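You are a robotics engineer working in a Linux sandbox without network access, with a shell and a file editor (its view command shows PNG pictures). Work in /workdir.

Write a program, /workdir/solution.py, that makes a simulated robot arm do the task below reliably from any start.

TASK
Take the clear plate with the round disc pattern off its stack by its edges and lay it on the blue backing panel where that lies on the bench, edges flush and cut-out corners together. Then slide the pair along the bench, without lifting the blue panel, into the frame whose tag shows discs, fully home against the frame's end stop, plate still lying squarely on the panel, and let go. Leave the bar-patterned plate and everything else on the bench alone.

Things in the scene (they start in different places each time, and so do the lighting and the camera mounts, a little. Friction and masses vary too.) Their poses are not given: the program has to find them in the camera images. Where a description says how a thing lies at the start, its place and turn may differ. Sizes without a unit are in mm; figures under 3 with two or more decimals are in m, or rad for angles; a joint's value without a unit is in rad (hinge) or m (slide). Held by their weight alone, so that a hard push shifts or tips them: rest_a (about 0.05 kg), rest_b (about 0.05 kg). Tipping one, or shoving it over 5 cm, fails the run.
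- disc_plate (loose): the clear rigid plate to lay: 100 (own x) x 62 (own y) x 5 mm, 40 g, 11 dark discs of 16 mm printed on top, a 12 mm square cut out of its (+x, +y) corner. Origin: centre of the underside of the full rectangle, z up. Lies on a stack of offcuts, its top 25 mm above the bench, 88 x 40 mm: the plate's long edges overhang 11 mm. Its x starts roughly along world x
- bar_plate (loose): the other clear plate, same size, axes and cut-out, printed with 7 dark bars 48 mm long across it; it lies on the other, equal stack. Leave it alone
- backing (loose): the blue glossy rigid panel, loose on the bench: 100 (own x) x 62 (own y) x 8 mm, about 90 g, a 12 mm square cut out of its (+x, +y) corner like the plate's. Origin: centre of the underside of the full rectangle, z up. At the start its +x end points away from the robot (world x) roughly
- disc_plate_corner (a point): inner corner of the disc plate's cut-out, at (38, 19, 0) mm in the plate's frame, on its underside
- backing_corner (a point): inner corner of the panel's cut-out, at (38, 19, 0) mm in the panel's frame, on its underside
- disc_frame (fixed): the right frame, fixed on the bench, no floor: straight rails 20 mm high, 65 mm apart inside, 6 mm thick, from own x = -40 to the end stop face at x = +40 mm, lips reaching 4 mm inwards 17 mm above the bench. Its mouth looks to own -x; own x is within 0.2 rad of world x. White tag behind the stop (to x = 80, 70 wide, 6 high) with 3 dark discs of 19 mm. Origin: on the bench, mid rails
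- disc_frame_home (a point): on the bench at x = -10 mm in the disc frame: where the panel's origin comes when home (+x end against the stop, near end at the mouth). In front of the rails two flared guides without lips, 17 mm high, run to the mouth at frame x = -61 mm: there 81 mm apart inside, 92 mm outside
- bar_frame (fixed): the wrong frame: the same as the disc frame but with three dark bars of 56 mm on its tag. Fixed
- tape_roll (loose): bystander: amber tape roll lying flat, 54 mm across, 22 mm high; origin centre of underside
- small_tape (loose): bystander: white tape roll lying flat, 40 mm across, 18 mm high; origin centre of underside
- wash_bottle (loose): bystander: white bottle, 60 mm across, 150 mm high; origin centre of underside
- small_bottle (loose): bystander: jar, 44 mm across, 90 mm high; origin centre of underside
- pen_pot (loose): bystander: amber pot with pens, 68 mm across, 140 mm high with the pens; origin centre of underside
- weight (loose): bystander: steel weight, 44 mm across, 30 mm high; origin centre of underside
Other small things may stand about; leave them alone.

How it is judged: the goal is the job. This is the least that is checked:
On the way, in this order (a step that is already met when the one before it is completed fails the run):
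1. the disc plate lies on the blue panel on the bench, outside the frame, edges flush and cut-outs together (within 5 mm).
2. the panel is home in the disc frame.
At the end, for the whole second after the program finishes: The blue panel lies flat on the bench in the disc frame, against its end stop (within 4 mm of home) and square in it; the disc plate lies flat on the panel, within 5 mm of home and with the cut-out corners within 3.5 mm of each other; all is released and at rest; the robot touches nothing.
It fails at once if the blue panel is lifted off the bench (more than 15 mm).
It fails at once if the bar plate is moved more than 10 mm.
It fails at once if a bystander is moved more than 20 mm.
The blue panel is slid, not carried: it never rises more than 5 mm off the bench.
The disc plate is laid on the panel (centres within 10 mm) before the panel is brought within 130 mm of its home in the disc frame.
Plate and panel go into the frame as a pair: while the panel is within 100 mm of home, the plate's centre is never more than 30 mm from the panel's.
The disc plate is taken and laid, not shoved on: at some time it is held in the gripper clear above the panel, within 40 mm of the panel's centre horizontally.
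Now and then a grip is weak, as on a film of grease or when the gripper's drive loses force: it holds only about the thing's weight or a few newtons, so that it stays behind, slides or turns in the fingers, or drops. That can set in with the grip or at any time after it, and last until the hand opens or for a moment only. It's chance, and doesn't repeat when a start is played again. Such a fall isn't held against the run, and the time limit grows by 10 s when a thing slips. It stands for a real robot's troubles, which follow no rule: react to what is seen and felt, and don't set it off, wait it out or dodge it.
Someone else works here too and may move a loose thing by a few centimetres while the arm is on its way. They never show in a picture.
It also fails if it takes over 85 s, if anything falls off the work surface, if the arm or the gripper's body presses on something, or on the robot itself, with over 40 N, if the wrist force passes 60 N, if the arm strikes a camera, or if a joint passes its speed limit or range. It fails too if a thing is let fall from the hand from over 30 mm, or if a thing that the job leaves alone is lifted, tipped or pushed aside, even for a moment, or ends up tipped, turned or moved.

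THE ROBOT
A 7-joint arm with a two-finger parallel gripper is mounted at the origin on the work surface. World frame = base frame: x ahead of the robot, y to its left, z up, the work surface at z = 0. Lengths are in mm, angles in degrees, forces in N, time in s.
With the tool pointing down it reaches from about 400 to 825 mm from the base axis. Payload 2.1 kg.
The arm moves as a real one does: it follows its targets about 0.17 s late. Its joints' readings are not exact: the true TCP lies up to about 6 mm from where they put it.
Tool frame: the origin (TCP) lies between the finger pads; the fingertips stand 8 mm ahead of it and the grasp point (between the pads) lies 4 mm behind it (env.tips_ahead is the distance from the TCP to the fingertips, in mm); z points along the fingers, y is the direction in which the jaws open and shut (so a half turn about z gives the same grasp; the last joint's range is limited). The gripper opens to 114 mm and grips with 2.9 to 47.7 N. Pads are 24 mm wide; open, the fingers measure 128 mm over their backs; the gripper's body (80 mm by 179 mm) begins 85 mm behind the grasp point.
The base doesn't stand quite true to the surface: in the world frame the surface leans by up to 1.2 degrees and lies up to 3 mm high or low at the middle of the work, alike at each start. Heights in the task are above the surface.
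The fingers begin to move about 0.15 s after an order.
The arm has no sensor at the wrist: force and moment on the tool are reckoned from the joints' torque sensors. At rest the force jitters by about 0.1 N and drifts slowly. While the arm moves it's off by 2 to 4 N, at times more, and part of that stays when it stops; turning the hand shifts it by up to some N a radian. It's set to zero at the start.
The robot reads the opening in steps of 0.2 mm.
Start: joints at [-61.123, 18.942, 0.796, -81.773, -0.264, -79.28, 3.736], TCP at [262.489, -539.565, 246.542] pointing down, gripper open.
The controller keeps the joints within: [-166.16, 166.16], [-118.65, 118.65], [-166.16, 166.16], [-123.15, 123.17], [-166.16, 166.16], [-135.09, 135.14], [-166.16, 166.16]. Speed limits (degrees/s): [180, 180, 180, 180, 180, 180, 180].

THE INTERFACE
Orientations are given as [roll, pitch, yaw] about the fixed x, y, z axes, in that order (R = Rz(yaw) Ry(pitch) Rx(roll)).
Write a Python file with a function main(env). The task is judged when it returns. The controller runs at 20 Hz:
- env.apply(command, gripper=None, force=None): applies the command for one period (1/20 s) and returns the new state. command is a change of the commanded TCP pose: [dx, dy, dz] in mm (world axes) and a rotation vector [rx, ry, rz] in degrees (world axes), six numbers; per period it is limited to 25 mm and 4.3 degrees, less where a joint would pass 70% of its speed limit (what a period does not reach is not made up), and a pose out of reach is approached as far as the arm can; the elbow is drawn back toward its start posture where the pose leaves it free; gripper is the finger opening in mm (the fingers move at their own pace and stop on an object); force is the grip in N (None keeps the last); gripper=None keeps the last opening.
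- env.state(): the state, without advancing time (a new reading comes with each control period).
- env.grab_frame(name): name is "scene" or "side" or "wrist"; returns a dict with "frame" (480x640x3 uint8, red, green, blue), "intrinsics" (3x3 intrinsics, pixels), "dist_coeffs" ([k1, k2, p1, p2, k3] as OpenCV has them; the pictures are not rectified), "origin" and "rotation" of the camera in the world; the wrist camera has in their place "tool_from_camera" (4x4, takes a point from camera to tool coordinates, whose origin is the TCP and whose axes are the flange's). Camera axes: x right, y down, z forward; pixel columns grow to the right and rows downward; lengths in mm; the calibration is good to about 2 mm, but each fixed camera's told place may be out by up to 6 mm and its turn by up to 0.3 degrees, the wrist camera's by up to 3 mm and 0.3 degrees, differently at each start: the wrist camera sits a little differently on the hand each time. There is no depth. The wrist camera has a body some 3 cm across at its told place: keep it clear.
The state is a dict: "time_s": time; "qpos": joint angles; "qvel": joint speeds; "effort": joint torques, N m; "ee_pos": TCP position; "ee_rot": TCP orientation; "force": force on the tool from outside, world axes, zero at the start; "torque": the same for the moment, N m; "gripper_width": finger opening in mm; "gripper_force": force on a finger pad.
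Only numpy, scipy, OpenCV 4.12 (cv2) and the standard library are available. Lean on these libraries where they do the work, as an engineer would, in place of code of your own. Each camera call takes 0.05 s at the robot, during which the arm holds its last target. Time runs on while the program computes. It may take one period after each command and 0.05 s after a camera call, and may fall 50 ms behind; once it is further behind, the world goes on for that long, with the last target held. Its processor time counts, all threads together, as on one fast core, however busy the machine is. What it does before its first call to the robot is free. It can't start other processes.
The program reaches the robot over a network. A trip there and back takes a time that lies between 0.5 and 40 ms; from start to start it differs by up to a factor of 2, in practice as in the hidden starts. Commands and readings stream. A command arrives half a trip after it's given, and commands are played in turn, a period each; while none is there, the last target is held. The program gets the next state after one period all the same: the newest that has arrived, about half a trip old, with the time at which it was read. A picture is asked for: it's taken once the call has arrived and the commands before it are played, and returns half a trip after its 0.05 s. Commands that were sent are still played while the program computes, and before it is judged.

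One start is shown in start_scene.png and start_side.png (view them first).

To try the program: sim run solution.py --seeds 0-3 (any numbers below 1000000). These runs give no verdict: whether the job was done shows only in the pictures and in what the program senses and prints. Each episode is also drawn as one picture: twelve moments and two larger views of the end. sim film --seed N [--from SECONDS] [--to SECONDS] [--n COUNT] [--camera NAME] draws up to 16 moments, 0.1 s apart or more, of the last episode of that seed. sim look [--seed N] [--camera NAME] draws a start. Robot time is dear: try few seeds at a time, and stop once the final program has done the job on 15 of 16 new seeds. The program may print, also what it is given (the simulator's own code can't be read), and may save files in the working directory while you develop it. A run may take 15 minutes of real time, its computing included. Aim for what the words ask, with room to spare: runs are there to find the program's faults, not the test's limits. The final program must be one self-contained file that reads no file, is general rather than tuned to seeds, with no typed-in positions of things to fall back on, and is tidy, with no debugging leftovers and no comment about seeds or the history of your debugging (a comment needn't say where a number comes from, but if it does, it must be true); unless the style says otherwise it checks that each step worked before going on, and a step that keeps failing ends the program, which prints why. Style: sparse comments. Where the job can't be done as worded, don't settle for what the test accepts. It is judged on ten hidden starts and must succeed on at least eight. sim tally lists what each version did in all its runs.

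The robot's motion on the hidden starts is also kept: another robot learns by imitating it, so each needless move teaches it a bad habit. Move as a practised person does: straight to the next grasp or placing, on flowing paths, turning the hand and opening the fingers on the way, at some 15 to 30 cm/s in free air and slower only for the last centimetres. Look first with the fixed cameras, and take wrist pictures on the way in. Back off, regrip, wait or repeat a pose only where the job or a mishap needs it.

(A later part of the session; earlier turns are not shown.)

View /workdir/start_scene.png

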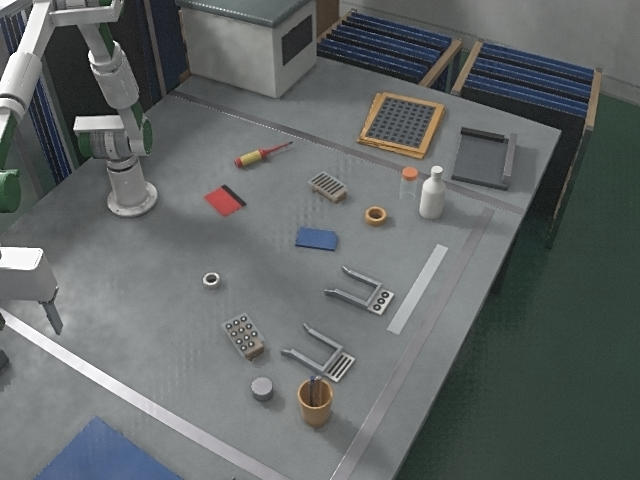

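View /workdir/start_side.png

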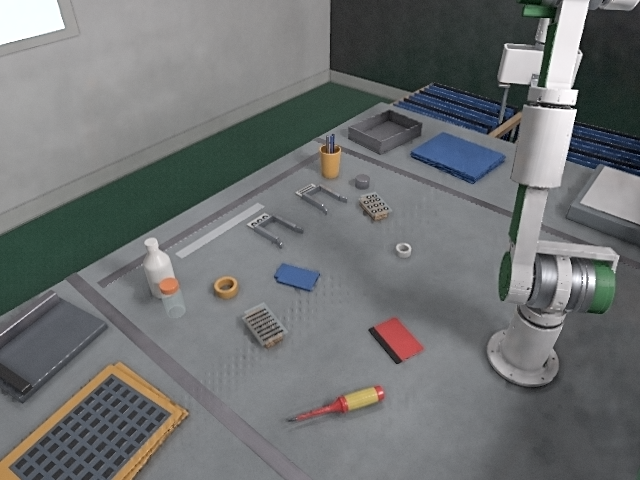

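```bash
cd /workdir && sed -n 1,620p solution.py
```

```bash
cd /workdir && sed -n 620,1241p solution.py | head -c 29000
```

```text
"""Lay the disc plate on the blue panel, then slide the pair home into the disc frame.

Lengths are in mm, angles in degrees. A flat pose is (x, y, yaw), a hand pose is
(x, y, z, roll, pitch, yaw) with roll counted from pointing straight down.
"""
import cv2
import numpy as np
from scipy.ndimage import gaussian_filter1d, map_coordinates
from scipy.linalg import block_diag
from scipy.spatial.transform import Rotation

cv2.setNumThreads(1)

# Things, each in its own frame
OUTLINE = np.array([(-50, -31), (50, -31), (50, 19), (38, 19), (38, 31), (-50, 31)], float)
DISCS = np.array([(x, y) for x in (-36, -12, 12, 32) for y in (-18.6, 0, 18.6)][:-1])
PLATE_H, PANEL_H, STACK_H = 5.0, 8.0, 25.0
PRINT_H = PLATE_H + 0.4
RAIL_H, GUIDE_H, TAG_H = 20.0, 17.0, 6.0
HOME_X = -10.0
GUIDE = np.array([(-40, 32.5), (-61, 40.5), (-59, 46), (-38, 38.1)])


class Mishap(Exception):
    """A step did not work; it may be tried again."""


class Stop(Exception):
    """The job cannot go on."""


# ---------------------------------------------------------------- geometry

def box(x0, x1, y0, y1):
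    return np.array([(x0, y0), (x1, y0), (x1, y1), (x0, y1)], float)


def circle(x, y, r):
    a = np.linspace(0, 2 * np.pi, 24, endpoint=False)
    return np.c_[x + r * np.cos(a), y + r * np.sin(a)]


def both_sides(shape):
    return [shape, shape * (1, -1)]


def place(flat, points):
    """Points of a thing's own plane, in the frame its flat pose is given in."""
    flat = np.asarray(flat, float)
    points = np.asarray(points, float)
    a = np.radians(flat[..., 2, None])
    x, y = points[..., 0], points[..., 1]
    return np.stack([flat[..., 0, None] + np.cos(a) * x - np.sin(a) * y,
                     flat[..., 1, None] + np.sin(a) * x + np.cos(a) * y], -1)


def lift(points, z):
    return np.concatenate([points, np.broadcast_to(z, points.shape[:-1])[..., None]], -1)


def rigid(xyz=(0, 0, 0), rpy=(0, 0, 0)):
    T = np.eye(4)
    T[:3, :3] = Rotation.from_euler("xyz", rpy, degrees=True).as_matrix()
    T[:3, 3] = xyz
    return T


def level(flat, z=0.0):
    return rigid((flat[0], flat[1], z), (0, 0, flat[2]))


def flat_of(T):
    return np.array([T[0, 3], T[1, 3], np.degrees(np.arctan2(T[1, 0], T[0, 0]))])


def relative(base, flat):
    return flat_of(inv(level(base)) @ level(flat))


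def tilt_of(T):
    return np.degrees(np.arccos(np.clip(T[2, 2], -1, 1)))


def carry(T, points):
    return points @ T[:3, :3].T + T[:3, 3]


inv = np.linalg.inv
DOWN = rigid(rpy=(180, 0, 0))


def hand_matrix(pose):
    return rigid(pose[:3], pose[3:]) @ DOWN


def hand_pose(T):
    return np.r_[T[:3, 3], Rotation.from_matrix((T @ DOWN)[:3, :3]).as_euler("xyz", degrees=True)]


FRAME_WALLS = both_sides(box(-40, 46, 32.5, 38.5)) + both_sides(GUIDE) + [box(40, 80, -35, 35)]


class Grid:
    """A top-down raster: rows run along y, columns along x."""

    def __init__(self, x0, x1, y0, y1, step):
        self.corner, self.step = np.array([x0, y0], float), step
        self.xy = np.stack(np.meshgrid(np.arange(x0, x1 + 1e-6, step), np.arange(y0, y1 + 1e-6, step)), -1)
        self.shape = self.xy.shape[:2]

    def cell(self, xy):
        return (np.asarray(xy) - self.corner) / self.step

    def draw(self, shapes, image=None, value=255):
        image = np.zeros(self.shape, np.uint8) if image is None else image
        for shape in shapes:
            cv2.fillPoly(image, [np.round(self.cell(shape) * 16).astype(np.int32)], value, shift=4)
        return image

    def read(self, image, xy):
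        c = self.cell(xy)
        return map_coordinates(image, [c[..., 1], c[..., 0]], order=1, mode="nearest")

    def distance(self, mask):
        """Signed distance to the marked cells."""
        out, inside = (cv2.distanceTransform(m.astype(np.uint8), cv2.DIST_L2, 5) for m in (mask == 0, mask > 0))
        return np.minimum(out - inside + np.where(mask > 0, 1, 0), 500).astype(np.float32) * self.step


def remap(image, pixels):
    return cv2.remap(image, pixels.astype(np.float32), None, cv2.INTER_LINEAR, borderMode=cv2.BORDER_REPLICATE)


class View:
    """A picture and the pose of the camera that took it."""

    def __init__(self, shot, pose=None):
        self.rgb = shot["frame"]
        self.K, self.dist = np.array(shot["intrinsics"], float), np.array(shot["dist_coeffs"], float)
        self.pose = rigid(shot["origin"], shot["rotation"]) if pose is None else pose
        self.gray = cv2.cvtColor(self.rgb, cv2.COLOR_RGB2GRAY).astype(np.float32)

    def blueness(self):
        red, _, blue = cv2.split(self.rgb.astype(np.float32))
        return (blue - red) / (blue + red + 20)

    def project(self, points):
        p = (points - self.pose[:3, 3]) @ self.pose[:3, :3]
        depth = np.maximum(p[..., 2], 1.0)
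        x, y = p[..., 0] / depth, p[..., 1] / depth
        r2 = np.minimum(x * x + y * y, 1.0)
        k1, k2, p1, p2, k3 = self.dist
        g = 1 + r2 * (k1 + r2 * (k2 + r2 * k3))
        u = x * g + 2 * p1 * x * y + p2 * (r2 + 2 * x * x)
        v = y * g + 2 * p2 * x * y + p1 * (r2 + 2 * y * y)
        return np.stack([u * self.K[0, 0] + self.K[0, 2], v * self.K[1, 1] + self.K[1, 2]], -1)

    def cast(self, pixels, z):
        """Where the pixels' rays meet the height z."""
        rays = cv2.undistortPoints(pixels.reshape(-1, 1, 2).astype(float), self.K, self.dist)[:, 0]
        rays = lift(rays, 1.0) @ self.pose[:3, :3].T
        return self.pose[:2, 3] + rays[:, :2] * ((z - self.pose[2, 3]) / rays[:, 2:])

    def sees(self, points, margin=4):
        uv = self.project(points)
        return np.all((uv > margin) & (uv < np.array(self.gray.shape[::-1]) - margin), -1)

    def sample(self, image, points):
        return remap(image, self.project(points))

    def top_down(self, image, grid, z):
        """The picture as it falls on the grid at height z."""
        rows, cols = grid.shape
        k = 8
        x, y = (grid.corner[i] + grid.step * (k * np.arange(-1, n // k + 2) + (k - 1) / 2)
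                for i, n in enumerate((cols, rows)))
        pixels = self.project(lift(np.stack(np.meshgrid(x, y), -1), z)).astype(np.float32)
        return remap(image, cv2.resize(pixels, None, fx=k, fy=k)[k:k + rows, k:k + cols])


# ---------------------------------------------------------------- fixed cameras

BENCH = Grid(230, 890, -530, 500, 2.0)


def band(image, fine, coarse):
    return cv2.GaussianBlur(image, (0, 0), fine) - cv2.GaussianBlur(image, (0, 0), coarse)


class Pattern:
    """A top-down drawing, kept at a range of headings for template matching."""

    def __init__(self, layers, half, yaws, bandpass=None):
        fine = Grid(-half[0], half[0], -half[1], half[1], BENCH.step / 4)
        self.yaws, self.images = np.array(yaws, float), []
        for yaw in yaws:
            image = np.full(fine.shape, 128, np.uint8)
            for shapes, value in layers:
                fine.draw([place((0, 0, yaw), s) for s in shapes], image, value)
            image = cv2.GaussianBlur(image.astype(np.float32), (0, 0), 2.5)[::4, ::4]
            image = band(image, *bandpass) if bandpass else image - image.mean()
            self.images.append(image / np.linalg.norm(image))

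    def scores(self, image, floor):
        """Correlation per heading and cell; contrast below `floor` counts as noise."""
        size = self.images[0].shape[::-1]
        variance = cv2.blur(image * image, size) - cv2.blur(image, size) ** 2
        norm = np.sqrt((np.maximum(variance, 0) + floor ** 2) * size[0] * size[1])
        padded = cv2.copyMakeBorder(image, *[size[1] // 2] * 2, *[size[0] // 2] * 2, cv2.BORDER_REPLICATE)
        return np.array([cv2.matchTemplate(padded, t, cv2.TM_CCORR) for t in self.images]) / norm


def rings(centres, outer, inner):
    return [([circle(x, y, outer) for x, y in centres], 40), ([circle(x, y, inner) for x, y in centres], 200)]


FINE = (0.6, 3.0)
FRAME_YAWS = np.arange(-12, 13, 3)
DISC_PLATE = Pattern(rings(DISCS, 8, 3.2), (52, 52), range(-64, 65, 8), FINE)
PANEL = Pattern([([OUTLINE], 255)], (72, 72), range(-64, 65, 8))
RAILS = Pattern([(both_sides(box(-40, 46, 28.5, 38.5)) + both_sides(GUIDE) + [box(40, 46, -38, 38)], 255)],
                (76, 60), FRAME_YAWS, FINE)
DISC_TAG = Pattern([([box(-15, 17, -35, 35)], 200)] + rings([(0, -21.2), (0, 0), (0, 21.2)], 9.5, 3.7),
                   (18, 36), FRAME_YAWS, FINE)
TAG_X = 63.0


def peak(scores, yaws, grid, near=None, radius=0.0):
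    """The best flat pose, between the cells too, and its score."""
    best = scores.max(0)
    if near is not None:
        best = np.where(np.abs(grid.xy - near[:2]).max(-1) <= radius, best, -9)
    row, col = np.unravel_index(best.argmax(), best.shape)
    turn = scores[:, row, col].argmax()

    def vertex(line, i):
        if not 0 < i < len(line) - 1:
            return 0.0
        a, b, c = line[i - 1:i + 2]
        return np.clip(0.5 * (a - c) / min(a - 2 * b + c, -1e-9), -0.5, 0.5)

    around = scores[:, max(row - 1, 0):row + 2, max(col - 1, 0):col + 2].max((1, 2))
    xy = grid.xy[row, col] + grid.step * np.array([vertex(scores[turn, row], col), vertex(scores[turn, :, col], row)])
    return np.r_[xy, yaws[turn] + vertex(around, turn) * (yaws[1] - yaws[0])], best[row, col]


def find_in_both(views, images, pattern, z, floor, name):
    """The pattern's flat pose and score in each fixed camera; these may disagree by a centimetre or two."""
    scores = [pattern.scores(view.top_down(image, BENCH, z), floor) for view, image in zip(views, images)]
    joint = sum(cv2.dilate(s.max(0), np.ones((13, 13))) + 0.1 * s.max(0) for s in scores)
    near = BENCH.xy.reshape(-1, 2)[joint.argmax()]
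    poses, quality = zip(*[peak(s, pattern.yaws, BENCH, near, 26) for s in scores])
    if max(quality) < 0.42:
        raise Stop(f"the fixed cameras do not show the {name}")
    return np.array(poses), np.array(quality)


def foreground(view):
    """How far each pixel stands out from the bench around it: 0 not, 100 faintly, 200 plainly."""
    lab = cv2.cvtColor(cv2.GaussianBlur(view.rgb, (3, 3), 0), cv2.COLOR_RGB2Lab)
    bench = cv2.resize(cv2.medianBlur(np.ascontiguousarray(lab[2::4, 2::4]), 21), lab.shape[1::-1])
    light, a, b = cv2.split(cv2.subtract(lab, bench, dtype=cv2.CV_32F))
    busy = cv2.morphologyEx(lab[..., 0], cv2.MORPH_GRADIENT, np.ones((3, 3)))
    contrast = np.max([cv2.magnitude(a, b) / 8, light / 20, light / -45, busy / np.float32(22)], 0)
    grades = np.zeros(contrast.shape, np.uint8)
    for limit, grade in ((0.6, 100), (1.0, 200)):
        mask = cv2.morphologyEx((contrast > limit).astype(np.uint8), cv2.MORPH_CLOSE, np.ones((3, 3)))
        grades[mask > 0] = grade
        for outline in cv2.findContours(mask, cv2.RETR_LIST, cv2.CHAIN_APPROX_SIMPLE)[0]:
            if cv2.contourArea(outline) < 700:
                cv2.fillPoly(grades, [outline], grade)
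    return grades


class Survey:
    """What the two fixed cameras show: flat poses of the things, and maps of the distance to anything else."""

    def __init__(self, shots):
        views = [View(shot) for shot in shots]
        logs = [np.log(view.gray + 10) for view in views]
        panels, panel_q = find_in_both(views, [v.blueness() for v in views], PANEL, PANEL_H / 2, 0.01, "blue panel")
        plates, plate_q = find_in_both(views, [band(log, 0.3, 3.0) for log in logs], DISC_PLATE,
                                       STACK_H + PLATE_H, 0.03, "disc plate")

        # Meet halfway between the cameras, trusting a thing less where glare spoils its match.
        trust = np.clip([(panel_q.min() - 0.8) / 0.15, (plate_q.min() - 0.35) / 0.2], [0.1, 0], 1) ** 2
        apart = np.average([panels[0] - panels[1], plates[0] - plates[1]], 0, trust) * (1, 1, 0)
        shifts = np.array([-apart / 2, apart / 2])
        for view, shift in zip(views, shifts):
            view.pose[:3, 3] += shift
        self.panel = np.average(panels + shifts, 0, np.exp(panel_q / 0.04))
        self.plate = np.average(plates + shifts, 0, np.exp(plate_q / 0.08))

        def scores(pattern, z):
            return sum(pattern.scores(band(v.top_down(log, BENCH, z), *FINE), 0.025) for v, log in zip(views, logs))

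        rails, tags = scores(RAILS, RAIL_H), scores(DISC_TAG, TAG_H)
        for i, yaw in enumerate(FRAME_YAWS):
            shift = level(np.r_[-place((0, 0, yaw), [(TAG_X / BENCH.step, 0)])[0], 0])[:2, [0, 1, 3]]
            tags[i] = cv2.warpAffine(tags[i], shift, BENCH.shape[::-1])
        self.frame, score = peak(rails + tags, FRAME_YAWS, BENCH)
        if score < 1.3:
            raise Stop("the fixed cameras do not show the disc frame")
        rails[:, BENCH.draw([place(self.frame, box(-130, 130, -85, 85))]) > 0] = 0
        other_frame, _ = peak(rails, FRAME_YAWS, BENCH)

        grades = [foreground(view) for view in views]

        def solid(heights, known):
            seen = [np.min([view.top_down(g, BENCH, z) for z in heights], 0) for view, g in zip(views, grades)]
            mask = (np.min(seen, 0) > 50) & (np.max(seen, 0) > 150) & (BENCH.draw(known) == 0)
            return cv2.morphologyEx(mask.astype(np.uint8), cv2.MORPH_OPEN, np.ones((5, 5)))

        known = [place(self.panel, box(-64, 64, -45, 45))]
        known += [place(f, box(-76, 92, -58, 58)) for f in (self.frame, other_frame)]
        clutter = solid([4, 12], known) | solid([14, 26], known)
        self.gap = BENCH.distance(BENCH.draw([place(other_frame, wall) for wall in FRAME_WALLS], clutter))
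        known.append(place(self.plate, box(-75, 75, -56, 56)))
        self.tall_gap = BENCH.distance(solid([10, 45, 80, 105, 125], known))


# ---------------------------------------------------------------- wrist camera

def steepest(profiles, offsets):
    """Place and size of the largest rise in each profile."""
    rise = np.gradient(gaussian_filter1d(profiles, 1.5, axis=-1, mode="nearest"), offsets, axis=-1)
    i = np.clip(rise.argmax(-1), 1, len(offsets) - 2)[..., None]
    a, b, c = (np.take_along_axis(rise, i + k, -1)[..., 0] for k in (-1, 0, 1))
    between = np.clip(0.5 * (a - c) / np.minimum(a - 2 * b + c, -1e-9), -0.5, 0.5)
    return offsets[i[..., 0]] + between * (offsets[1] - offsets[0]), b


PAD_CORNER_X, PAD_SHORT, PAD_INSET = 10.5, 2.0, 0.3  # where a pad's visible corner lies on its finger


def mount_error(shot, opening, tips):
    """How far the wrist camera sits from its told place, judged by the tips of the open pads, or None."""
    view = View(shot, np.array(shot["tool_from_camera"], float))
    green = view.rgb[..., 1].astype(np.float32)
    darkness = -np.log(view.gray + 10) + 3 * (green - view.rgb[..., 2]) / (green + 20)
    offsets = np.arange(-6, 6.01, 0.2)
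    shift = np.zeros(3)
    tips -= PAD_SHORT
    for reach in (6.0, 2.0):
        span = offsets[np.abs(offsets) <= reach]
        rows, found = [], []
        for side in (-1, 1):
            def edge(line, normal):
                profile = view.sample(darkness, line[:, None] + span[:, None] * normal).mean(0)
                return steepest(profile, span)

            y = side * (opening / 2 + PAD_INSET)
            tip = lift(np.c_[np.linspace(-6, 6, 25), np.full(25, y)], tips) + shift
            across, strength = edge(tip, np.array([0, side, 0]))
            top = lift(np.c_[np.full(6, PAD_CORNER_X), y + side * (across + np.linspace(0.7, 2.2, 6))], tips) + shift
            along, strength2 = edge(top, np.array([-1, 0, 0]))
            if min(strength, strength2) < 0.12:
                return None
            ray = (top[0] - view.pose[:3, 3]) / (tips - view.pose[2, 3])
            rows += [(0, 1, -ray[1]), (1, 0, -ray[0])]
            found += [side * across, -along]
        step = np.linalg.lstsq(np.array(rows), np.array(found), rcond=None)[0]
        misfit = np.abs(np.array(rows) @ step - found).max()
        shift += step
    return -shift if misfit < 0.7 and np.abs(shift).max() < 5.5 else None


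def disc_centres(view):
    """Pixels of the light dots that sit in dark rings."""
    gray = cv2.GaussianBlur(view.gray, (0, 0), 0.8)
    small = gray.astype(np.uint8)
    kernel = np.ones((19, 19), np.uint8)
    low, high = cv2.erode(small, kernel), cv2.dilate(small, kernel)
    light = (small > cv2.addWeighted(low, 0.5, high, 0.5, 0)) & (high - low > 22)
    _, _, stats, centres = cv2.connectedComponentsWithStats(light.astype(np.uint8), connectivity=4)
    w, h, area = stats[:, 2:].T
    keep = (area > 25) & (area < 450) & (area > 0.62 * w * h) & (w < 1.6 * h) & (h < 1.6 * w)
    centres, radius = centres[keep], np.sqrt(area[keep] / np.pi)
    if not len(centres):
        return centres
    ring = remap(gray, centres[:, None] + 1.7 * radius[:, None, None] * circle(0, 0, 1))
    return centres[ring.max(1) < 0.87 * remap(gray, centres[:, None])[:, 0]]


def find_plate(view, z):
    """The disc plate's full pose from its print, which is expected near height z, or None."""
    pixels = disc_centres(view)
    if not 9 <= len(pixels) <= 40:
        return None
    seen = view.cast(pixels, z) @ (1, 1j)
    model = DISCS @ (1, 1j)
    i, j = np.nonzero(np.abs(np.abs(seen[:, None] - seen) - 19) < 5)
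    m, n = np.nonzero(np.abs(model[:, None] - model + 18.6j) < 0.1)
    if not len(i):
        return None
    turn = ((seen[j] - seen[i])[:, None] / (model[n] - model[m]))[..., None]
    guesses = (seen[i, None, None] + turn * (model - model[m, None])).reshape(-1, len(model))
    guesses = guesses[turn.real.ravel() > -0.2]  # nine of the discs look the same after a half turn
    gaps = np.abs(guesses[..., None] - seen)
    points = lift(DISCS, PRINT_H)
    for best in np.argsort(np.minimum(gaps.min(-1), 9).sum(-1))[:3]:
        match, good = gaps[best].argmin(-1), gaps[best].min(-1) < 8
        if len(set(match[good])) < max(9, good.sum()):
            continue
        obj, img = points[good], pixels[match[good]]
        _, rvec, tvec = cv2.solvePnP(obj, img, view.K, view.dist, flags=cv2.SOLVEPNP_SQPNP)
        rvec, tvec = cv2.solvePnPRefineLM(obj, img, view.K, view.dist, rvec, tvec)
        T = rigid(tvec[:, 0])
        T[:3, :3] = cv2.Rodrigues(rvec)[0]
        T = view.pose @ T
        if np.abs(view.project(carry(T, obj)) - img).max() < 1.2:
            return T
    return None


def edge_samples(segments, spacing):
    """Points along the segments, and the normals to their right."""
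    points, normals = [], []
    for a, b in segments:
        length = np.linalg.norm(b - a)
        t = np.linspace(1.5, length - 1.5, max(2, int(length / spacing))) / length
        points.append(a + t[:, None] * (b - a))
        normals.append(np.tile((b - a)[::-1] * (1, -1) / length, (len(t), 1)))
    return np.concatenate(points), np.concatenate(normals)


def sides(shape):
    return list(zip(shape, np.roll(shape, -1, 0)))


PANEL_EDGE = edge_samples(sides(OUTLINE), 2.0)


def behind_discs(view, points, plate):
    camera = carry(inv(plate), view.pose[:3, 3])
    rays = carry(inv(plate), points) - camera
    hits = camera[:2] + rays[:, :2] * ((PRINT_H - camera[2]) / rays[:, 2:])
    return np.linalg.norm(hits[:, None] - DISCS, axis=-1).min(1) < 9


def fit_panel(view, blue, flat, z, plate, frame):
    flat = np.array(flat, float)
    for reach in (6.0, 3.0, 1.6, 1.6):
        xy, normal = place(flat, PANEL_EDGE[0]), place((0, 0, flat[2]), PANEL_EDGE[1])
        facing = np.sum((view.pose[:2, 3] - xy) * normal, 1)
        points = lift(xy, np.where(facing > 0, z, z + PANEL_H))
        offsets = np.linspace(-reach, reach, 25)
        inward, strength = steepest(view.sample(blue, points[:, None] - offsets[:, None] * lift(normal, 0.0)[:, None]),
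                                    offsets)
        usable = view.sees(points, 8)
        if plate is not None:
            usable &= ~behind_discs(view, points, plate)
        x, y = place(relative(frame, (0, 0, 0)), xy).T
        usable &= (strength > 0.012) & ~((np.abs(x) < 43) & (np.abs(np.abs(y) - 32) < 7))
        if usable.sum() < 30:
            return None
        arm = xy - flat[:2]
        J = np.c_[normal, np.radians(arm[:, 0] * normal[:, 1] - arm[:, 1] * normal[:, 0]),
                  facing / (view.pose[2, 3] - points[:, 2]) * -1]
        step = np.zeros(4)
        for scale in (reach, reach / 2, reach / 4):
            weight = usable / (1 + ((J @ step + inward) / scale) ** 2) ** 2
            step = np.linalg.solve((J.T * weight) @ J + 0.05 * np.eye(4), -(J.T * weight) @ inward)
        flat += step[:3]
        z += step[3]
    fits = usable & (np.abs(J @ step + inward) < 0.6)
    front, rear, left, right = (np.sum(fits & (PANEL_EDGE[1] @ n > 0.9)) for n in ((1, 0), (-1, 0), (0, 1), (0, -1)))
    return (flat, z) if fits.sum() > 0.6 * usable.sum() and front + rear >= 12 and min(left, right) >= 4 else None


def find_panel(view, flat, z, plate, frame):
    """The panel's flat pose and the bench height under it, searched around a guess, or None."""
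    blue = view.blueness()
    found = fit_panel(view, blue, flat, z, plate, frame)
    if found is None:
        around = Grid(flat[0] - 130, flat[0] + 130, flat[1] - 130, flat[1] + 130, BENCH.step)
        scores = PANEL.scores(view.top_down(blue, around, z + PANEL_H), 0.01)
        guess, score = peak(scores, PANEL.yaws, around)
        found = fit_panel(view, blue, guess, z, plate, frame) if score > 0.35 else None
    return found


def frame_edges():
    rail = [((-40, 28.5), (40, 28.5)), ((-40, 38.5), (46, 38.5)), ((-40, 28.5), (-40, 38.5)),
            ((40, 0), (40, 28)), ((46, 0), (46, 38))]
    guide = [(GUIDE[0] + (-1, 0.4), GUIDE[1]), (GUIDE[1], GUIDE[2]), (GUIDE[2], GUIDE[3] + (-3, 1.1))]
    points, normals = [], []
    for segments, z in ((rail, RAIL_H), (guide, GUIDE_H)):
        p, n = edge_samples([np.array(s, float) * (1, side) for s in segments for side in (1, -1)], 2.5)
        points.append(lift(p, z))
        normals.append(n)
    return np.concatenate(points), np.concatenate(normals)


FRAME_EDGE = frame_edges()


def find_frame(view, flat, z, doubt):
    """The frame's flat pose from the top edges of its rails and guides, searched `doubt` around a guess, or None."""
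    points, normals = FRAME_EDGE
    shown = view.sees(lift(place(flat, points), z + points[:, 2]), 10)
    if min(np.sum(shown & (side * points[:, 1] > 0) & (points[:, 2] == RAIL_H)) for side in (1, -1)) < 5:
        return None
    shown &= (points[:, 0] < -30) | (np.arange(len(points)) % 2 == 0)
    points, normals = points[shown], normals[shown]
    pivot = np.r_[points[:, 0].mean(), 0]
    image = cv2.GaussianBlur(np.log(view.gray + 10), (0, 0), 0.7)
    span = np.arange(-doubt - 6, doubt + 6, 0.2)
    lines = place(flat, points[:, None, :2] + span[:, None] * normals[:, None])
    edges = np.tanh(np.abs(np.gradient(view.sample(image, lift(lines, z + points[:, 2:])), 0.2, axis=1)) / 0.16)
    arm = points[:, :2] - pivot
    J = np.c_[normals, np.radians(arm[:, 0] * normals[:, 1] - arm[:, 1] * normals[:, 0])]
    best = np.zeros(3)
    for reach, step in ((doubt, 1.0), (0.9, 0.3)):
        moves, turns = np.arange(-reach, reach + 0.01, step), np.arange(-4, 4.01) * step * 0.8
        trials = best + np.stack(np.meshgrid(moves, moves, turns), -1).reshape(-1, 3)
        index = np.einsum("ik,jk->ij", trials / 0.2, J) + (0.5 - span[0] / 0.2)
        index = np.clip(index.astype(np.int32), 0, len(span) - 1) + len(span) * np.arange(len(points))
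        score = gaussian_filter1d(edges, 2.5 * step, axis=1).take(index).mean(1)
        best = trials[score.argmax()]
    if score.max() < edges.mean() + 0.33:
        return None
    return flat_of(level(flat) @ level(np.r_[pivot + best[:2], best[2]]) @ level(np.r_[-pivot, 0]))


# ---------------------------------------------------------------- path of the pair over the bench

GATE_X = -110.0  # the pair is in line with the rails from here on, where there is room for that
RAIL_X = -90.0  # its front reaches the rails
RELEASE_X = -70.0  # both front corners are between the rails, the fingers still outside the mouth
PINCH_AT = -10.0
FOOTPRINT = np.concatenate([edge_samples(sides(OUTLINE), 7.0)[0], OUTLINE] +
                           both_sides(box(PINCH_AT - 12, PINCH_AT + 12, 35, 40)))
TURN_ARM = 0.9  # mm of path that a degree of turning counts for
ROOM = 24.0
AROUND_FRAME = Grid(-110, 120, -90, 90, 0.5)
FRAME_GAP = AROUND_FRAME.distance(AROUND_FRAME.draw(FRAME_WALLS))


def frame_risk():
    """Rises from 0 to 1 towards the disc frame's walls; the room asked for narrows towards the rails."""
    x, y = AROUND_FRAME.xy[..., 0], np.abs(AROUND_FRAME.xy[..., 1])
    room = np.minimum(1.5 + 0.33 * np.maximum(-40 - x, 0) + 1.5 * np.maximum(y - 38, 0), 18)
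    return np.clip(1 - FRAME_GAP / room, 0, 2).astype(np.float32)


FRAME_RISK = frame_risk()


def resample(path, count):
    steps = np.linalg.norm(np.diff(path, axis=0) * (1, 1, TURN_ARM), axis=1)
    along = np.r_[0, np.cumsum(steps + 1e-9)]
    return np.column_stack([np.interp(np.linspace(0, along[-1], count), along, c) for c in path.T]), along[-1]


def plan_slide(start, frame, gap):
    """Flat poses of the pair in the frame's coordinates, from its start into the mouth, and the room along them.

    The path is an elastic band that obstacles push aside, tried from several first guesses.
    """
    if RAIL_X - 12 < start[0] < 0 and abs(start[1]) < 8 and abs(start[2]) < 8:
        return np.vstack([start, np.linspace((start[0] - 6, 0, 0), (RELEASE_X, 0, 0), 11)]), np.zeros(12)
    count = 40
    units = np.array([1, 1, TURN_ARM])
    first, second = (np.diff(np.eye(count), n, axis=0) for n in (1, 2))
    stiffness = np.kron(first.T @ first + 14 * second.T @ second, np.diag(units ** 2))
    free = np.arange(3, 3 * (count - 2))

    def gaps(path):
        points = place(path, FOOTPRINT)
        return points, BENCH.read(gap, place(frame, points))

    def risks(path):
        points, clutter = gaps(path)
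        risk = np.maximum(np.maximum(1 - clutter / ROOM, 0), AROUND_FRAME.read(FRAME_RISK, points))
        return 16 * risk ** 2

    def relax(gate, corners):
        path, _ = resample(np.array([start, *corners, (gate - 2.5, 0, 0)], float), count - 1)
        path = np.vstack([path, (gate, 0, 0)])
        damping, r = 1.0, risks(path)
        cost = path.ravel() @ stiffness @ path.ravel() + np.sum(r * r)
        for _ in range(25):
            J = (risks(path + 0.3 * np.eye(3)[:, None]) - r) / 0.3
            H = stiffness + block_diag(*np.einsum("inp,jnp->nij", J, J)) + damping * np.eye(3 * count)
            slope = stiffness @ path.ravel() + np.einsum("inp,np->ni", J, r).ravel()
            trial = path.copy()
            trial.ravel()[free] -= np.clip(np.linalg.solve(H[np.ix_(free, free)], slope[free]), -12, 12)
            trial_r = risks(trial)
            trial_cost = trial.ravel() @ stiffness @ trial.ravel() + np.sum(trial_r ** 2)
            if trial_cost >= cost:
                damping = 6 * damping + 0.1
                continue
            settled = damping < 0.1 and cost - trial_cost < 0.003 * cost
            path, r, cost, damping = trial, trial_r, trial_cost, damping / 4
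            if settled:
                break
        points, clutter = gaps(path)
        walls = AROUND_FRAME.read(FRAME_GAP, points).min(1)
        return cost, path, clutter.min(1), walls

    side = np.sign(start[1])
    guesses = [(gate, [(min(start[0], back), start[1], start[2] / 2), (back, 0, 0)])
               for gate, back in ((GATE_X, -130), (GATE_X, -175), (GATE_X, -220), (RAIL_X - 5, -125))]
    guesses += [(RAIL_X - 5, [(back, start[1], -side * 30), (-130, side * 40, -side * 35)]) for back in (-130, -180)]
    plans = []
    for gate, corners in guesses:
        cost, path, clutter, walls = relax(gate, corners)
        if clutter.min() > min(clutter[0] - 1, 0) and walls.min() > min(walls[0] - 1, 0):
            plans.append((cost, path, np.minimum(clutter, walls)))
            if clutter.min() > min(clutter[0] - 2, 12):
                break
    if not plans:
        raise Stop("there is no free way to slide the pair into the frame")
    _, path, room = min(plans, key=lambda plan: plan[0])
    entry = np.linspace(path[-1], (RELEASE_X, 0, 0), 11)[1:]
    return np.vstack([path, entry]), np.r_[room, np.clip(-97 - entry[:, 0], 0, room[-1])]


def schedule(poses, limits):
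```

```text
def schedule(poses, limits):
    """Times for a path of flat poses: within the speed limits, gentle in the bends, from rest to rest."""
    count, accel = 200, 330.0
    fine, length = resample(np.array(poses), count)
    fine[1:-1] = gaussian_filter1d(fine, 2, axis=0, mode="nearest")[1:-1]
    step = length / (count - 1)
    heading = np.gradient(fine * (1, 1, TURN_ARM), step, axis=0)
    bend = gaussian_filter1d(np.linalg.norm(np.gradient(heading, step, axis=0), axis=1)[5:-5], 4)
    steps = np.linalg.norm(np.diff(poses, axis=0) * (1, 1, TURN_ARM), axis=1)
    speed = np.interp(np.arange(count) * step, np.r_[0, np.cumsum(steps)], limits)
    speed = np.minimum(speed, np.sqrt(250 / (np.pad(bend, 5, "edge") + 1e-6)))
    speed = np.minimum(speed, 45 * TURN_ARM / (np.abs(heading[:, 2]) + 1e-6))
    speed[[0, -1]] = 0
    apart = step * np.abs(np.arange(count)[:, None] - np.arange(count))
    speed = np.sqrt((speed ** 2 + 2 * accel * apart).min(1))
    return np.r_[0, np.cumsum(2 * step / (speed[1:] + speed[:-1]))], fine


# ---------------------------------------------------------------- the arm

PERIOD = 0.05
START = (262.489, -539.565, 246.542)  # the commanded TCP at the start, to which commands add up
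WRIST, SHOULDER, FOLDED = 300.0, 230.0, 447.0  # rough arm model: TCP to wrist, shoulder height, least span
DEADLINE = 82.0
UP = np.array([0, 0, 1.0, 0, 0, 0])
FLAT = [0, 1, 5]


def wrist_span(poses):
    poses = np.atleast_2d(poses)
    axis = Rotation.from_euler("xyz", poses[:, 3:], degrees=True).apply((0, 0, 1))
    return np.linalg.norm(poses[:, :3] + WRIST * axis - (0, 0, SHOULDER), axis=1)


def glide(u, ramp=0.5):
    """Progress of a move that speeds up and slows down smoothly, each over the share `ramp` of its time."""
    def covered(s):
        w = np.minimum(s, ramp)
        return (w - ramp / np.pi * np.sin(np.pi * w / ramp)) / 2 + s - w
    return np.where(u < 0.5, covered(u), 1 - ramp - covered(1 - u)) / (1 - ramp)


class Stroke:
    """One smooth piece of motion; strokes that overlap in time add up to a flowing path."""

    def __init__(self, start, duration, shape):
        self.start, self.duration, self.shape = start, duration, shape

    @property
    def end(self):
        return self.start + self.duration

    def at(self, t):
        return self.shape(min(max((t - self.start) / self.duration, 0.0), 1.0))


class Arm:
    def __init__(self, env):
        self.env = env
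        self.state = env.state()
        self.sent = np.r_[START, 0, 0, self.pose[5]]
        self.base = self.sent.copy()
        self.strokes = []
        self.clock = 0.0
        self.ticked = self.state["time_s"]
        self.order = {}
        self.trim = np.zeros(6)
        self.pace = 1.0
        self.moving = False

    @property
    def pose(self):
        return hand_pose(rigid(self.state["ee_pos"], self.state["ee_rot"]))

    @property
    def force(self):
        return np.array(self.state["force"], float)

    @property
    def width(self):
        return self.state["gripper_width"]

    @property
    def goal(self):
        return self.base + sum(s.shape(1.0) for s in self.strokes)

    @property
    def remaining(self):
        return max([s.end - self.clock for s in self.strokes], default=0.0)

    def fingers(self, opening, force=None):
        self.order = {"gripper": opening, "force": force}

    def add(self, duration, shape, delay=0.0):
        self.strokes.append(Stroke(self.clock + max(delay, 0.0), duration, shape))
        return self.strokes[-1]

    def move(self, change, duration, delay=0.0, ramp=0.5):
        change = np.array(change, float)
        return self.add(duration, lambda u: change * glide(u, ramp), delay)

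    def travel(self, goal, speed, delay=0.0):
        """A straight move, bowed outwards where it would pass too near the base."""
        start = self.goal
        change = goal - start
        cruise = max(np.linalg.norm(change[:3]) / speed, np.abs(change[3:]).max() / 55)
        ramp = np.clip(np.sqrt(0.55 * cruise), 0.15, 0.55)
        duration = max(cruise, ramp) + ramp
        middle = (start + goal)[:2]
        outward = np.r_[middle / np.linalg.norm(middle), 0, 0, 0, 0]
        s = np.linspace(0, 1, 15)[:, None]
        least = min(FOLDED + 6, wrist_span([start, goal]).min() - 2)
        bow = next((b for b in range(0, 200, 5)
                    if wrist_span(start + s * change + 4 * s * (1 - s) * b * outward).min() > least), 200)

        def shape(u):
            s = glide(u, ramp / duration)
            return s * change + 4 * s * (1 - s) * bow * outward
        return self.add(duration, shape, delay)

    def drop(self, stroke):
        self.base = self.base + stroke.at(self.clock)
        self.strokes = [s for s in self.strokes if s is not stroke]

    def halt(self, where=None):
        self.base = self.sent.copy() if where is None else where
        self.strokes, self.trim, self.pace = [], np.zeros(6), 1.0

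    def tick(self):
        """Send one period's command. Time lost to pictures is made up, so the motion keeps its pace."""
        now = self.env.state()["time_s"]
        if now > DEADLINE:
            raise Stop("time has run out")
        self.clock += self.pace * (np.clip(now - self.ticked, PERIOD, 0.12) if self.moving else PERIOD)
        self.ticked = now
        for stroke in [s for s in self.strokes if s.end <= self.clock]:
            self.drop(stroke)
        self.moving = any(s.start < self.clock for s in self.strokes)
        change = self.base + self.trim + sum(s.at(self.clock) for s in self.strokes) - self.sent
        target = self.sent + change / max(1, np.linalg.norm(change[:3]) / 24, np.linalg.norm(change[3:]) / 4)
        turn = Rotation.from_matrix((hand_matrix(target) @ inv(hand_matrix(self.sent)))[:3, :3])
        self.state = self.env.apply(np.r_[(target - self.sent)[:3], turn.as_rotvec(degrees=True)], **self.order)
        self.sent, self.order = target, {}

    def until(self, done, timeout):
        end = self.clock + timeout
        while not done() and self.clock < end:
            self.tick()
        return done()

    def finish(self, settle=0.0):
        self.until(lambda: False, self.remaining + settle)

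    def shoot(self):
        """A wrist picture and the hand's pose at the moment it was taken."""
        self.state = self.env.state()
        before, t0 = self.pose, self.state["time_s"]
        shot = self.env.grab_frame("wrist")
        self.state = self.env.state()
        share = np.clip(1 - 0.052 / max(self.state["time_s"] - t0, 1e-3), 0, 1)
        return shot, hand_matrix(before + share * (self.pose - before))


# ---------------------------------------------------------------- the job

WIDTH = 62.0
OPEN, AJAR, PUSHING = 76.0, 70.0, 40.0
HOLD_N, PINCH_N, PRESS_N = 20.0, 12.0, 1.5
PAD = 12.0
CARRY_H = 50.0
TIPS_OVER_UNDERSIDE, TIPS_OVER_BENCH = 0.9, 3.8
CORNER = np.array([(38.0, 19.0)])
BODY = lift(edge_samples(sides(box(-40, 40, -90, 90)), 12.0)[0], -89.0)  # the gripper body's lower rim


class Job:
    def __init__(self, env):
        self.tips = env.tips_ahead
        opening = env.state()["gripper_width"]
        shots = [env.grab_frame(name) for name in ("scene", "side", "wrist")]
        self.survey = Survey(shots[:2])
        error = mount_error(shots[2], opening, self.tips)
        self.mount = None if error is None else rigid(error)
        self.arm = Arm(env)
        self.offsets = {}  # from the fixed cameras' coordinates to the arm's, by the thing that showed it
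        self.bench = 0.0
        self.plate = level(self.survey.plate, STACK_H)
        self.panel = self.survey.panel
        self.frame_seen = None
        self.in_hand = None
        self.looked = -1.0

    # ---- knowledge

    def likely_offsets(self):
        """Plate and panel agree on the offset unless one has been moved; then the likelier comes first."""
        found = list(self.offsets.values())
        if len(found) == 2 and np.linalg.norm(found[0] - found[1]) < 8:
            return [np.mean(found, 0)]
        return [o for o in found if np.linalg.norm(o) < 25] or [np.zeros(3)]

    @property
    def offset(self):
        return self.likely_offsets()[0]

    @property
    def frame(self):
        return self.survey.frame + self.offset if self.frame_seen is None else self.frame_seen

    def look(self, plate_z):
        """Take a wrist picture and find the plate in it."""
        shot, self.hand = self.arm.shoot()
        self.looked = self.arm.clock
        if self.mount is None and self.arm.width > OPEN - 1:
            error = mount_error(shot, self.arm.width, self.tips)
            self.mount = None if error is None else rigid(error)
        mount = np.eye(4) if self.mount is None else self.mount
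        self.view = View(shot, self.hand @ mount @ np.array(shot["tool_from_camera"], float))
        self.plate_seen = find_plate(self.view, plate_z + PLATE_H)
        if self.plate_seen is None:
            return False
        flat = tilt_of(self.plate_seen) < 2.5
        self.plate = level(flat_of(self.plate_seen), self.plate_seen[2, 3]) if flat else self.plate_seen
        return True

    def see_panel(self):
        found = find_panel(self.view, self.panel, self.bench, self.plate_seen, self.frame)
        if found is not None:
            self.panel, self.bench = found
        return found is not None

    def see_frame(self):
        first = self.frame_seen is None
        for guess in [self.survey.frame + o for o in self.likely_offsets()] if first else [self.frame_seen]:
            found = find_frame(self.view, guess, self.bench, 11 if first else 3)
            if found is not None:
                self.frame_seen = found
                return True
        return False

    def due(self, interval):
        return self.arm.clock - self.looked >= interval

    def misfit(self):
        """How far the plate is from lying flush on the panel."""
        ends = np.vstack([CORNER, -CORNER])
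        apart = carry(self.plate, lift(ends, 0.0)) - lift(place(self.panel, ends), self.bench + PANEL_H)
        return max(np.linalg.norm(apart[:, :2], axis=1).max(), np.abs(apart[:, 2]).max())

    def between_rails(self):
        x, y, yaw = relative(self.frame, self.panel)
        return RELEASE_X - 7 < x < 0 and abs(y) < 8 and abs(yaw) < 10

    def at_edges(self, thing, height, pitch, along=0.0):
        """The hand pose astride a thing, with the fingertips' lowest corner `height` above its underside."""
        p = np.radians(pitch)
        return hand_pose(thing @ rigid((along, 0, height + self.tips * np.cos(p) + PAD * abs(np.sin(p))),
                                       (0, pitch, 0)) @ DOWN)

    def tip_corners(self, hand, opening):
        return carry(hand, lift(np.vstack(both_sides(box(-PAD, PAD, opening / 2, opening / 2 + 7))), self.tips))

    def lean_for(self, things):
        """The least forward lean of the hand that lets the arm reach in to all of these."""
        for pitch in range(0, 21, 2):
            if wrist_span([self.at_edges(T, 1.0, pitch) for T in things]).min() > FOLDED:
                return pitch
        raise Stop("the work lies too near the robot's base")

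    # ---- motions

    def come_down(self, aim, sight, hover, speed, check=lambda: None):
        """Fly to aim() and sink onto it in one move, steering by the pictures that sight() takes on the way in."""
        arm = self.arm
        if np.linalg.norm((aim() - arm.goal)[:2]) < 8 and np.abs(aim() - arm.goal)[3:].max() < 8:
            hover = np.clip((arm.goal - aim())[2], 10, hover)
        top = aim() + hover * UP
        rise = top[2] - arm.goal[2]
        lifted = arm.move(rise * UP, 0.3 + rise / 130).end if rise > 8 else arm.clock
        flight = arm.travel(top, speed, 0.22 + rise / 400 if rise > 8 else 0.0)
        sink_time = 0.4 + hover / 100
        sink = arm.move(-hover * UP, sink_time, flight.end - arm.clock - 0.42 * sink_time)
        seen, misses, calm = False, 0, arm.force
        while arm.remaining > 0:
            if not seen:
                sink.start = max(sink.start, arm.clock + 0.13)
            arm.tick()
            check()
            if arm.clock < sink.start:
                calm += 0.4 * (arm.force - calm)
            elif arm.force[2] - calm[2] > 8:
                arm.halt(arm.pose + UP)
                raise Mishap("the hand met something on its way down")
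            closing_in = arm.clock > lifted and np.linalg.norm((arm.pose - top)[:2]) < 100 and arm.remaining > 0.1
            if not (closing_in and self.due(0.3 if seen else 0.2)):
                continue
            if not sight():
                misses += not seen and arm.clock > flight.end
                if misses > 2:
                    raise Mishap("the wrist camera does not show what the hand is going to")
                continue
            seen = True
            change = aim() - arm.goal
            size = np.linalg.norm(change[:2]) + np.abs(change[3:]).max()
            if size > 6 and arm.clock > sink.start:
                arm.drop(sink)
                sink = arm.move(-hover * UP, sink_time, 0.0)
                change = aim() - arm.goal
                sink.start += 0.3
            fix = arm.move(change, np.clip(arm.remaining, 0.15, 0.3 + size / 110))
            if size > 6:
                sink.start = max(sink.start, fix.end - 0.42 * sink_time)

    def feel(self, direction, speed, limit, newtons):
        """Creep on from the present move until something resists; stop there."""
        arm = self.arm
        arm.move(limit * np.r_[direction, 0, 0, 0], limit / speed, ramp=0.05)
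        calm = arm.force @ direction
        touched = arm.until(lambda: calm - arm.force @ direction > newtons, arm.remaining + 0.2)
        ahead = (arm.sent - arm.pose)[:3] @ direction
        arm.halt(arm.sent - ahead * np.r_[direction, 0, 0, 0])
        return touched

    def grip(self, newtons, what):
        arm = self.arm
        arm.fingers(WIDTH - 14, newtons)
        arm.tick()
        arm.until(lambda: arm.width < WIDTH + 1.5, 0.9)
        arm.until(lambda: arm.state["gripper_force"] > 0.6 * newtons, 0.09)
        if abs(arm.width - WIDTH) > 3:
            raise Mishap(f"the fingers did not close on {what}")

    def let_go(self, opening):
        self.arm.fingers(opening)
        self.arm.tick()

    def check_held(self):
        if self.arm.width < WIDTH - 4:
            raise Mishap("the fingers lost their hold")

    # ---- steps

    def plate_grasp(self, pitch, along):
        on_panel = abs(self.plate[2, 3] - self.bench - PANEL_H) < 3
        pose = self.at_edges(self.plate, TIPS_OVER_UNDERSIDE + 0.8 * on_panel, pitch, along)
        lowest = self.tip_corners(hand_matrix(pose), OPEN)[:, 2].min()
        return pose + max(self.bench + 0.8 - lowest, 0) * UP

    def choose_grasp(self):
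        """Lean and place along the plate that are within reach and keep the gripper off other things."""
        offset = self.offset
        nearer = level(self.panel * np.r_[[1 - 20 / np.linalg.norm(self.panel[:2])] * 2, 1], PANEL_H)
        least = self.lean_for([self.plate, nearer])
        height = self.plate[2, 3] - self.bench
        fallen = height < STACK_H - 10 or tilt_of(self.plate) > 1
        if fallen:
            shapes = [place(self.frame - offset, wall) for wall in FRAME_WALLS]
            shapes += [place(self.panel - offset, OUTLINE)] if height < PANEL_H - 2 else []
            gap = np.minimum(self.survey.gap, BENCH.distance(BENCH.draw(shapes)))

        def merit(grasp):
            pitch, along = grasp
            hand = hand_matrix(self.plate_grasp(pitch, along))
            span = wrist_span([self.at_edges(T, 1.0, pitch, along) for T in (self.plate, nearer)]).min()
            room = min(BENCH.read(self.survey.tall_gap, carry(hand, BODY)[:, :2] - offset[:2]).min(), 25)
            if fallen:
                room += 3 * min(BENCH.read(gap, self.tip_corners(hand, OPEN)[:, :2] - offset[:2]).min(), 5)
            return room - 0.2 * (abs(pitch - least) + abs(along)) - 2 * max(FOLDED - span, 0)

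        pitches = [least] + [p for p in (-16, -8, 8, 16) if p > least or least == 0]
        return max(((p, a) for p in pitches for a in (0, -12, 12, -24, 24)), key=merit)

    def take(self):
        arm = self.arm
        pitch, along = self.choose_grasp()

        def aim():
            needed = self.lean_for([self.plate])
            return self.plate_grasp(max(pitch, needed) if needed else pitch, along)

        arm.fingers(OPEN)
        self.come_down(aim, lambda: self.look(self.plate[2, 3]), 50, 290)
        if "plate" not in self.offsets:
            self.offsets["plate"] = (flat_of(self.plate) - self.survey.plate) * (1, 1, 0)
            self.panel = self.survey.panel + self.offset
            self.bench = self.plate[2, 3] - STACK_H
        self.grip(HOLD_N, "the plate")
        self.in_hand = inv(hand_matrix(aim())) @ self.plate

    def lay(self):
        arm = self.arm
        gripped = self.in_hand.copy()

        def aim():
            pose = hand_pose(level(self.panel, self.bench + PANEL_H + 2.4) @ inv(self.in_hand))
            return pose * (1, 1, 1, 0, 1, 1)

        def sight():
            if self.look((hand_matrix(arm.pose) @ self.in_hand)[2, 3]):
                self.in_hand = inv(self.hand) @ self.plate_seen
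                slip = inv(gripped) @ self.in_hand
                if np.linalg.norm(slip[:3, 3]) > 25 or tilt_of(slip) > 30:
                    raise Mishap("the plate slipped in the fingers")
                if tilt_of(slip) < 2:
                    self.in_hand = gripped @ level(flat_of(slip), slip[2, 3])
            return self.see_panel()

        near = np.linalg.norm(self.plate[:2, 3] - self.panel[:2]) < 25 and tilt_of(self.plate) < 5
        self.come_down(aim, sight, 10 if near else CARRY_H - PANEL_H, 250, self.check_held)
        self.offsets.setdefault("panel", (self.panel - self.survey.panel) * (1, 1, 0))
        if not self.feel(-UP[:3], 9, 7, 2.5):
            self.check_held()
            raise Mishap("the plate did not come to rest on the panel")

    def inspect(self):
        """Find plate and panel from where the hand is."""
        if not (self.look(self.bench + PANEL_H) and self.see_panel()):
            return False
        if self.misfit() < 4:
            self.bench = self.plate[2, 3] - PANEL_H  # the print gives the better height
        self.see_frame()
        return True

    def plan(self):
        surveyed = np.r_[self.survey.frame[:2], self.frame[2]]
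        return plan_slide(relative(self.frame, self.panel), surveyed, self.survey.gap)

    def pinch(self, pitch):
        """Take plate and panel together by their sides, low down."""
        arm = self.arm

        def aim():
            return self.at_edges(level(self.panel, self.bench), TIPS_OVER_BENCH - 0.08 * pitch, pitch, PINCH_AT)

        x, y, yaw = relative(self.panel, arm.sent[FLAT])
        if abs(x) < 45 and abs(y) < 3.5 and abs(yaw) < 5 and arm.sent[2] < aim()[2] + 20:
            arm.until(lambda: arm.width > WIDTH + 1, 0.6)
            arm.travel(aim(), 80)
            arm.finish()
        else:
            arm.fingers(OPEN)
            self.come_down(aim, self.inspect, 40, 200)
        self.grip(PINCH_N, "the pair")

    def drag(self, path, room, rest):
        """Draw the pinched pair along the path, pressing it lightly to the bench; False if it catches in the mouth."""
        arm = self.arm
        held = np.array([-PINCH_AT, 0, 0])

        def hand_at(pair, held):
            return flat_of(level(self.frame) @ level(pair) @ inv(level(held)))

        def spread(flat):
            return np.array([flat[0], flat[1], 0, 0, 0, flat[2]])

        poses = np.array([hand_at(p, held) for p in path])
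        poses += (arm.sent[FLAT] - poses[0]) * np.linspace(1, 0, len(poses))[:, None]
        times, poses = schedule(poses, np.clip(6 * room + 16, 42, 170))
        arm.add(times[-1], lambda u: spread([np.interp(u * times[-1], times, c) for c in (poses - poses[0]).T]))
        calm, self.looked = arm.force[:2], arm.clock
        in_line = path[~path[:, 1:].any(1), 0].min()
        press, waited, was = PRESS_N, 0, (0.0, 0.0)
        while arm.remaining > 0:
            arm.tick()
            self.check_held()
            arm.base[2] += np.clip(0.025 * (arm.force[2] - rest - press), -0.1, 0.3)
            x, y, yaw = relative(self.frame, flat_of(level(arm.pose[FLAT]) @ level(held)))
            entering = x > RAIL_X - 10 and abs(y) < 8
            if np.linalg.norm(arm.force[:2] - calm) > (7 if entering else 10):
                arm.halt(arm.pose)
                if entering:
                    return False
                raise Mishap("the pair met something on the bench")
            calm = calm + (0.02 if entering else 0.1) * (arm.force[:2] - calm)

            # The base joint sticks when it reverses, so in the mouth the wrist steers the front between the rails.
            off = y + PINCH_AT * np.radians(yaw)
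            drift, was = (off - was[0]) / max(arm.state["time_s"] - was[1], PERIOD), (off, arm.state["time_s"])
            if x > in_line - 3 and abs(y) < 8:
                steer = np.clip(-np.degrees((off + 0.1 * drift) / (50 - PINCH_AT)), -2.5, 2.5)
                arm.trim += 0.6 * (spread([*(-0.7 * off * level(self.frame)[:2, 1]), steer]) - arm.trim)
            askew = RAIL_X - 12 < x < RAIL_X - 3 and abs(y + 50 * np.radians(yaw)) > 1.2 and waited < 12
            waited += askew
            arm.pace += 0.5 * ((0.15 if askew else 1.0) - arm.pace)

            keen = (self.frame_seen is None and x > -165 and abs(y) < 110) or arm.state["gripper_force"] < PINCH_N / 2
            if self.due(0.27 if keen else 0.45) and arm.remaining > 0.3 and self.look(self.bench + PANEL_H):
                self.bench, self.panel = self.plate[2, 3] - PANEL_H, flat_of(self.plate)
                now = relative(flat_of(self.hand), self.panel)
                if abs(now[0] + PINCH_AT) > 6 or abs(now[2]) > 4:
                    raise Mishap("the pair slipped in the fingers")
                if self.tip_corners(self.hand, WIDTH)[:, 2].min() < self.bench + 2.2:
                    press = 0.2
                if self.see_frame():
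                    held = now
                    arm.move(spread(hand_at(path[-1], held) - arm.goal[FLAT]), 0.25)
        arm.halt()
        self.panel = flat_of(level(self.frame) @ level(path[-1]))
        return True

    def slide(self):
        arm = self.arm
        path, room = self.plan()
        frame, grasp = level(self.frame, self.bench), rigid((PINCH_AT, 0, 0))
        self.pinch(self.lean_for([frame @ level(pair) @ grasp for pair in path[::3]]))
        rest = arm.force[2]
        for _ in range(3):
            if self.drag(path, room, rest):
                return
            arm.finish(0.2)
            if not self.inspect():
                break
            path, room = self.plan()
        raise Mishap("the pair keeps catching in the frame's mouth")

    def push(self):
        """Push on the near end of the pair with both fingers until it meets the end stop."""
        arm = self.arm
        clear = min(relative(self.frame, p)[0] for p in (self.panel, flat_of(self.plate))) - 50 - PAD

        def hand_at(x):
            spot = level(self.frame, self.bench) @ rigid((x, 0, 0))
            pitch = self.lean_for([spot])
            return self.at_edges(spot, TIPS_OVER_BENCH - 0.08 * pitch, pitch)

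        def depth(pose):
            return relative(self.frame, pose[FLAT])[0]

        start = hand_at(clear - 4)
        _, y, yaw = relative(self.frame, arm.sent[FLAT])
        if arm.sent[2] < start[2] + 8 and abs(y) < 4 and abs(yaw) < 4:
            arm.move((start[2] - arm.goal[2]) * UP, 0.2, 0.05)
            arm.until(lambda: arm.width > WIDTH + 1 or depth(arm.pose) < clear, 0.6)
            arm.travel(start, 170)
            arm.until(lambda: depth(arm.sent) < clear, arm.remaining)
            arm.fingers(PUSHING)
            arm.until(lambda: arm.width < OPEN - 3 and arm.remaining <= 0, 1.0)
        else:
            arm.fingers(PUSHING)
            self.come_down(lambda: start, lambda: True, 30, 200)

        forward = level(self.frame)[:3, 0]
        arm.travel(hand_at(HOME_X - 50 - PAD - 0.5), 100)
        calm = arm.force
        while arm.remaining > 0.11:
            arm.tick()
            felt = arm.force - calm
            arm.base[2] += 0.05 * max(felt[2] - 4, 0)
            if felt @ forward < -14:
                arm.halt(arm.pose)
                break
        else:
            self.feel(forward, 12, 9, 4)
        self.panel = flat_of(level(self.frame) @ rigid((depth(arm.pose) + PAD + 50, 0, 0)))
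        arm.move(np.r_[-8 * forward, 0, 0, 0], 0.35)
        arm.move(55 * UP, 0.7, 0.12)
        arm.finish()

    def search(self):
        """After a mishap: set down what is held, let go, and find plate and panel again."""
        arm = self.arm
        arm.halt()
        holding = abs(arm.width - WIDTH) < 4 and arm.state["gripper_force"] > 1
        height = arm.pose[2] - self.tips - self.bench
        if holding and height > STACK_H + 4:
            self.feel(-UP[:3], 25, height - 2, 3.5)
        self.let_go(OPEN)
        arm.finish(0.3)
        if self.inspect():
            return
        for spot in (arm.goal[:2], self.plate[:2, 3]):
            if self.plate_seen is not None:
                return
            rise = arm.move((self.bench + 150 - arm.goal[2]) * UP, 1.0)
            arm.travel(np.r_[spot, arm.goal[2], 0, 0, arm.goal[5]], 200, rise.duration / 2)
            arm.finish(0.2)
            self.inspect()
        if self.plate_seen is None:
            raise Stop("the disc plate is nowhere to be seen")

    def home(self):
        poses = [relative(self.frame, p) for p in (self.panel, flat_of(self.plate))]
        return all(-2.2 < x - HOME_X < 4 and abs(y) < 3 for x, y, _ in poses) and self.misfit() < 3

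    def step(self):
        """Do the next thing that the state of the work calls for."""
        if self.between_rails():
            if self.misfit() > 28:
                raise Stop("the panel is in the frame without the plate on it")
            self.push()
        elif self.misfit() < 4:
            self.slide()
            self.let_go(OPEN)
        else:
            self.take()
            self.lay()
            self.let_go(AJAR)
        if not self.inspect():
            raise Mishap("plate and panel were not both to be seen")

    def run(self):
        mishaps = 0
        for _ in range(12):
            try:
                self.step()
            except Mishap as mishap:
                mishaps += 1
                print(f"{self.arm.state['time_s']:.1f} s: {mishap}")
                if mishaps > 6:
                    raise Stop(f"it keeps going wrong: {mishap}")
                self.search()
            if self.home():
                return
        raise Stop("the pair does not come to lie flush and home")


def main(env):
    try:
        Job(env).run()
        print("done: the pair is home in the disc frame")
    except Stop as stop:
        print(f"stopped: {stop}")
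```

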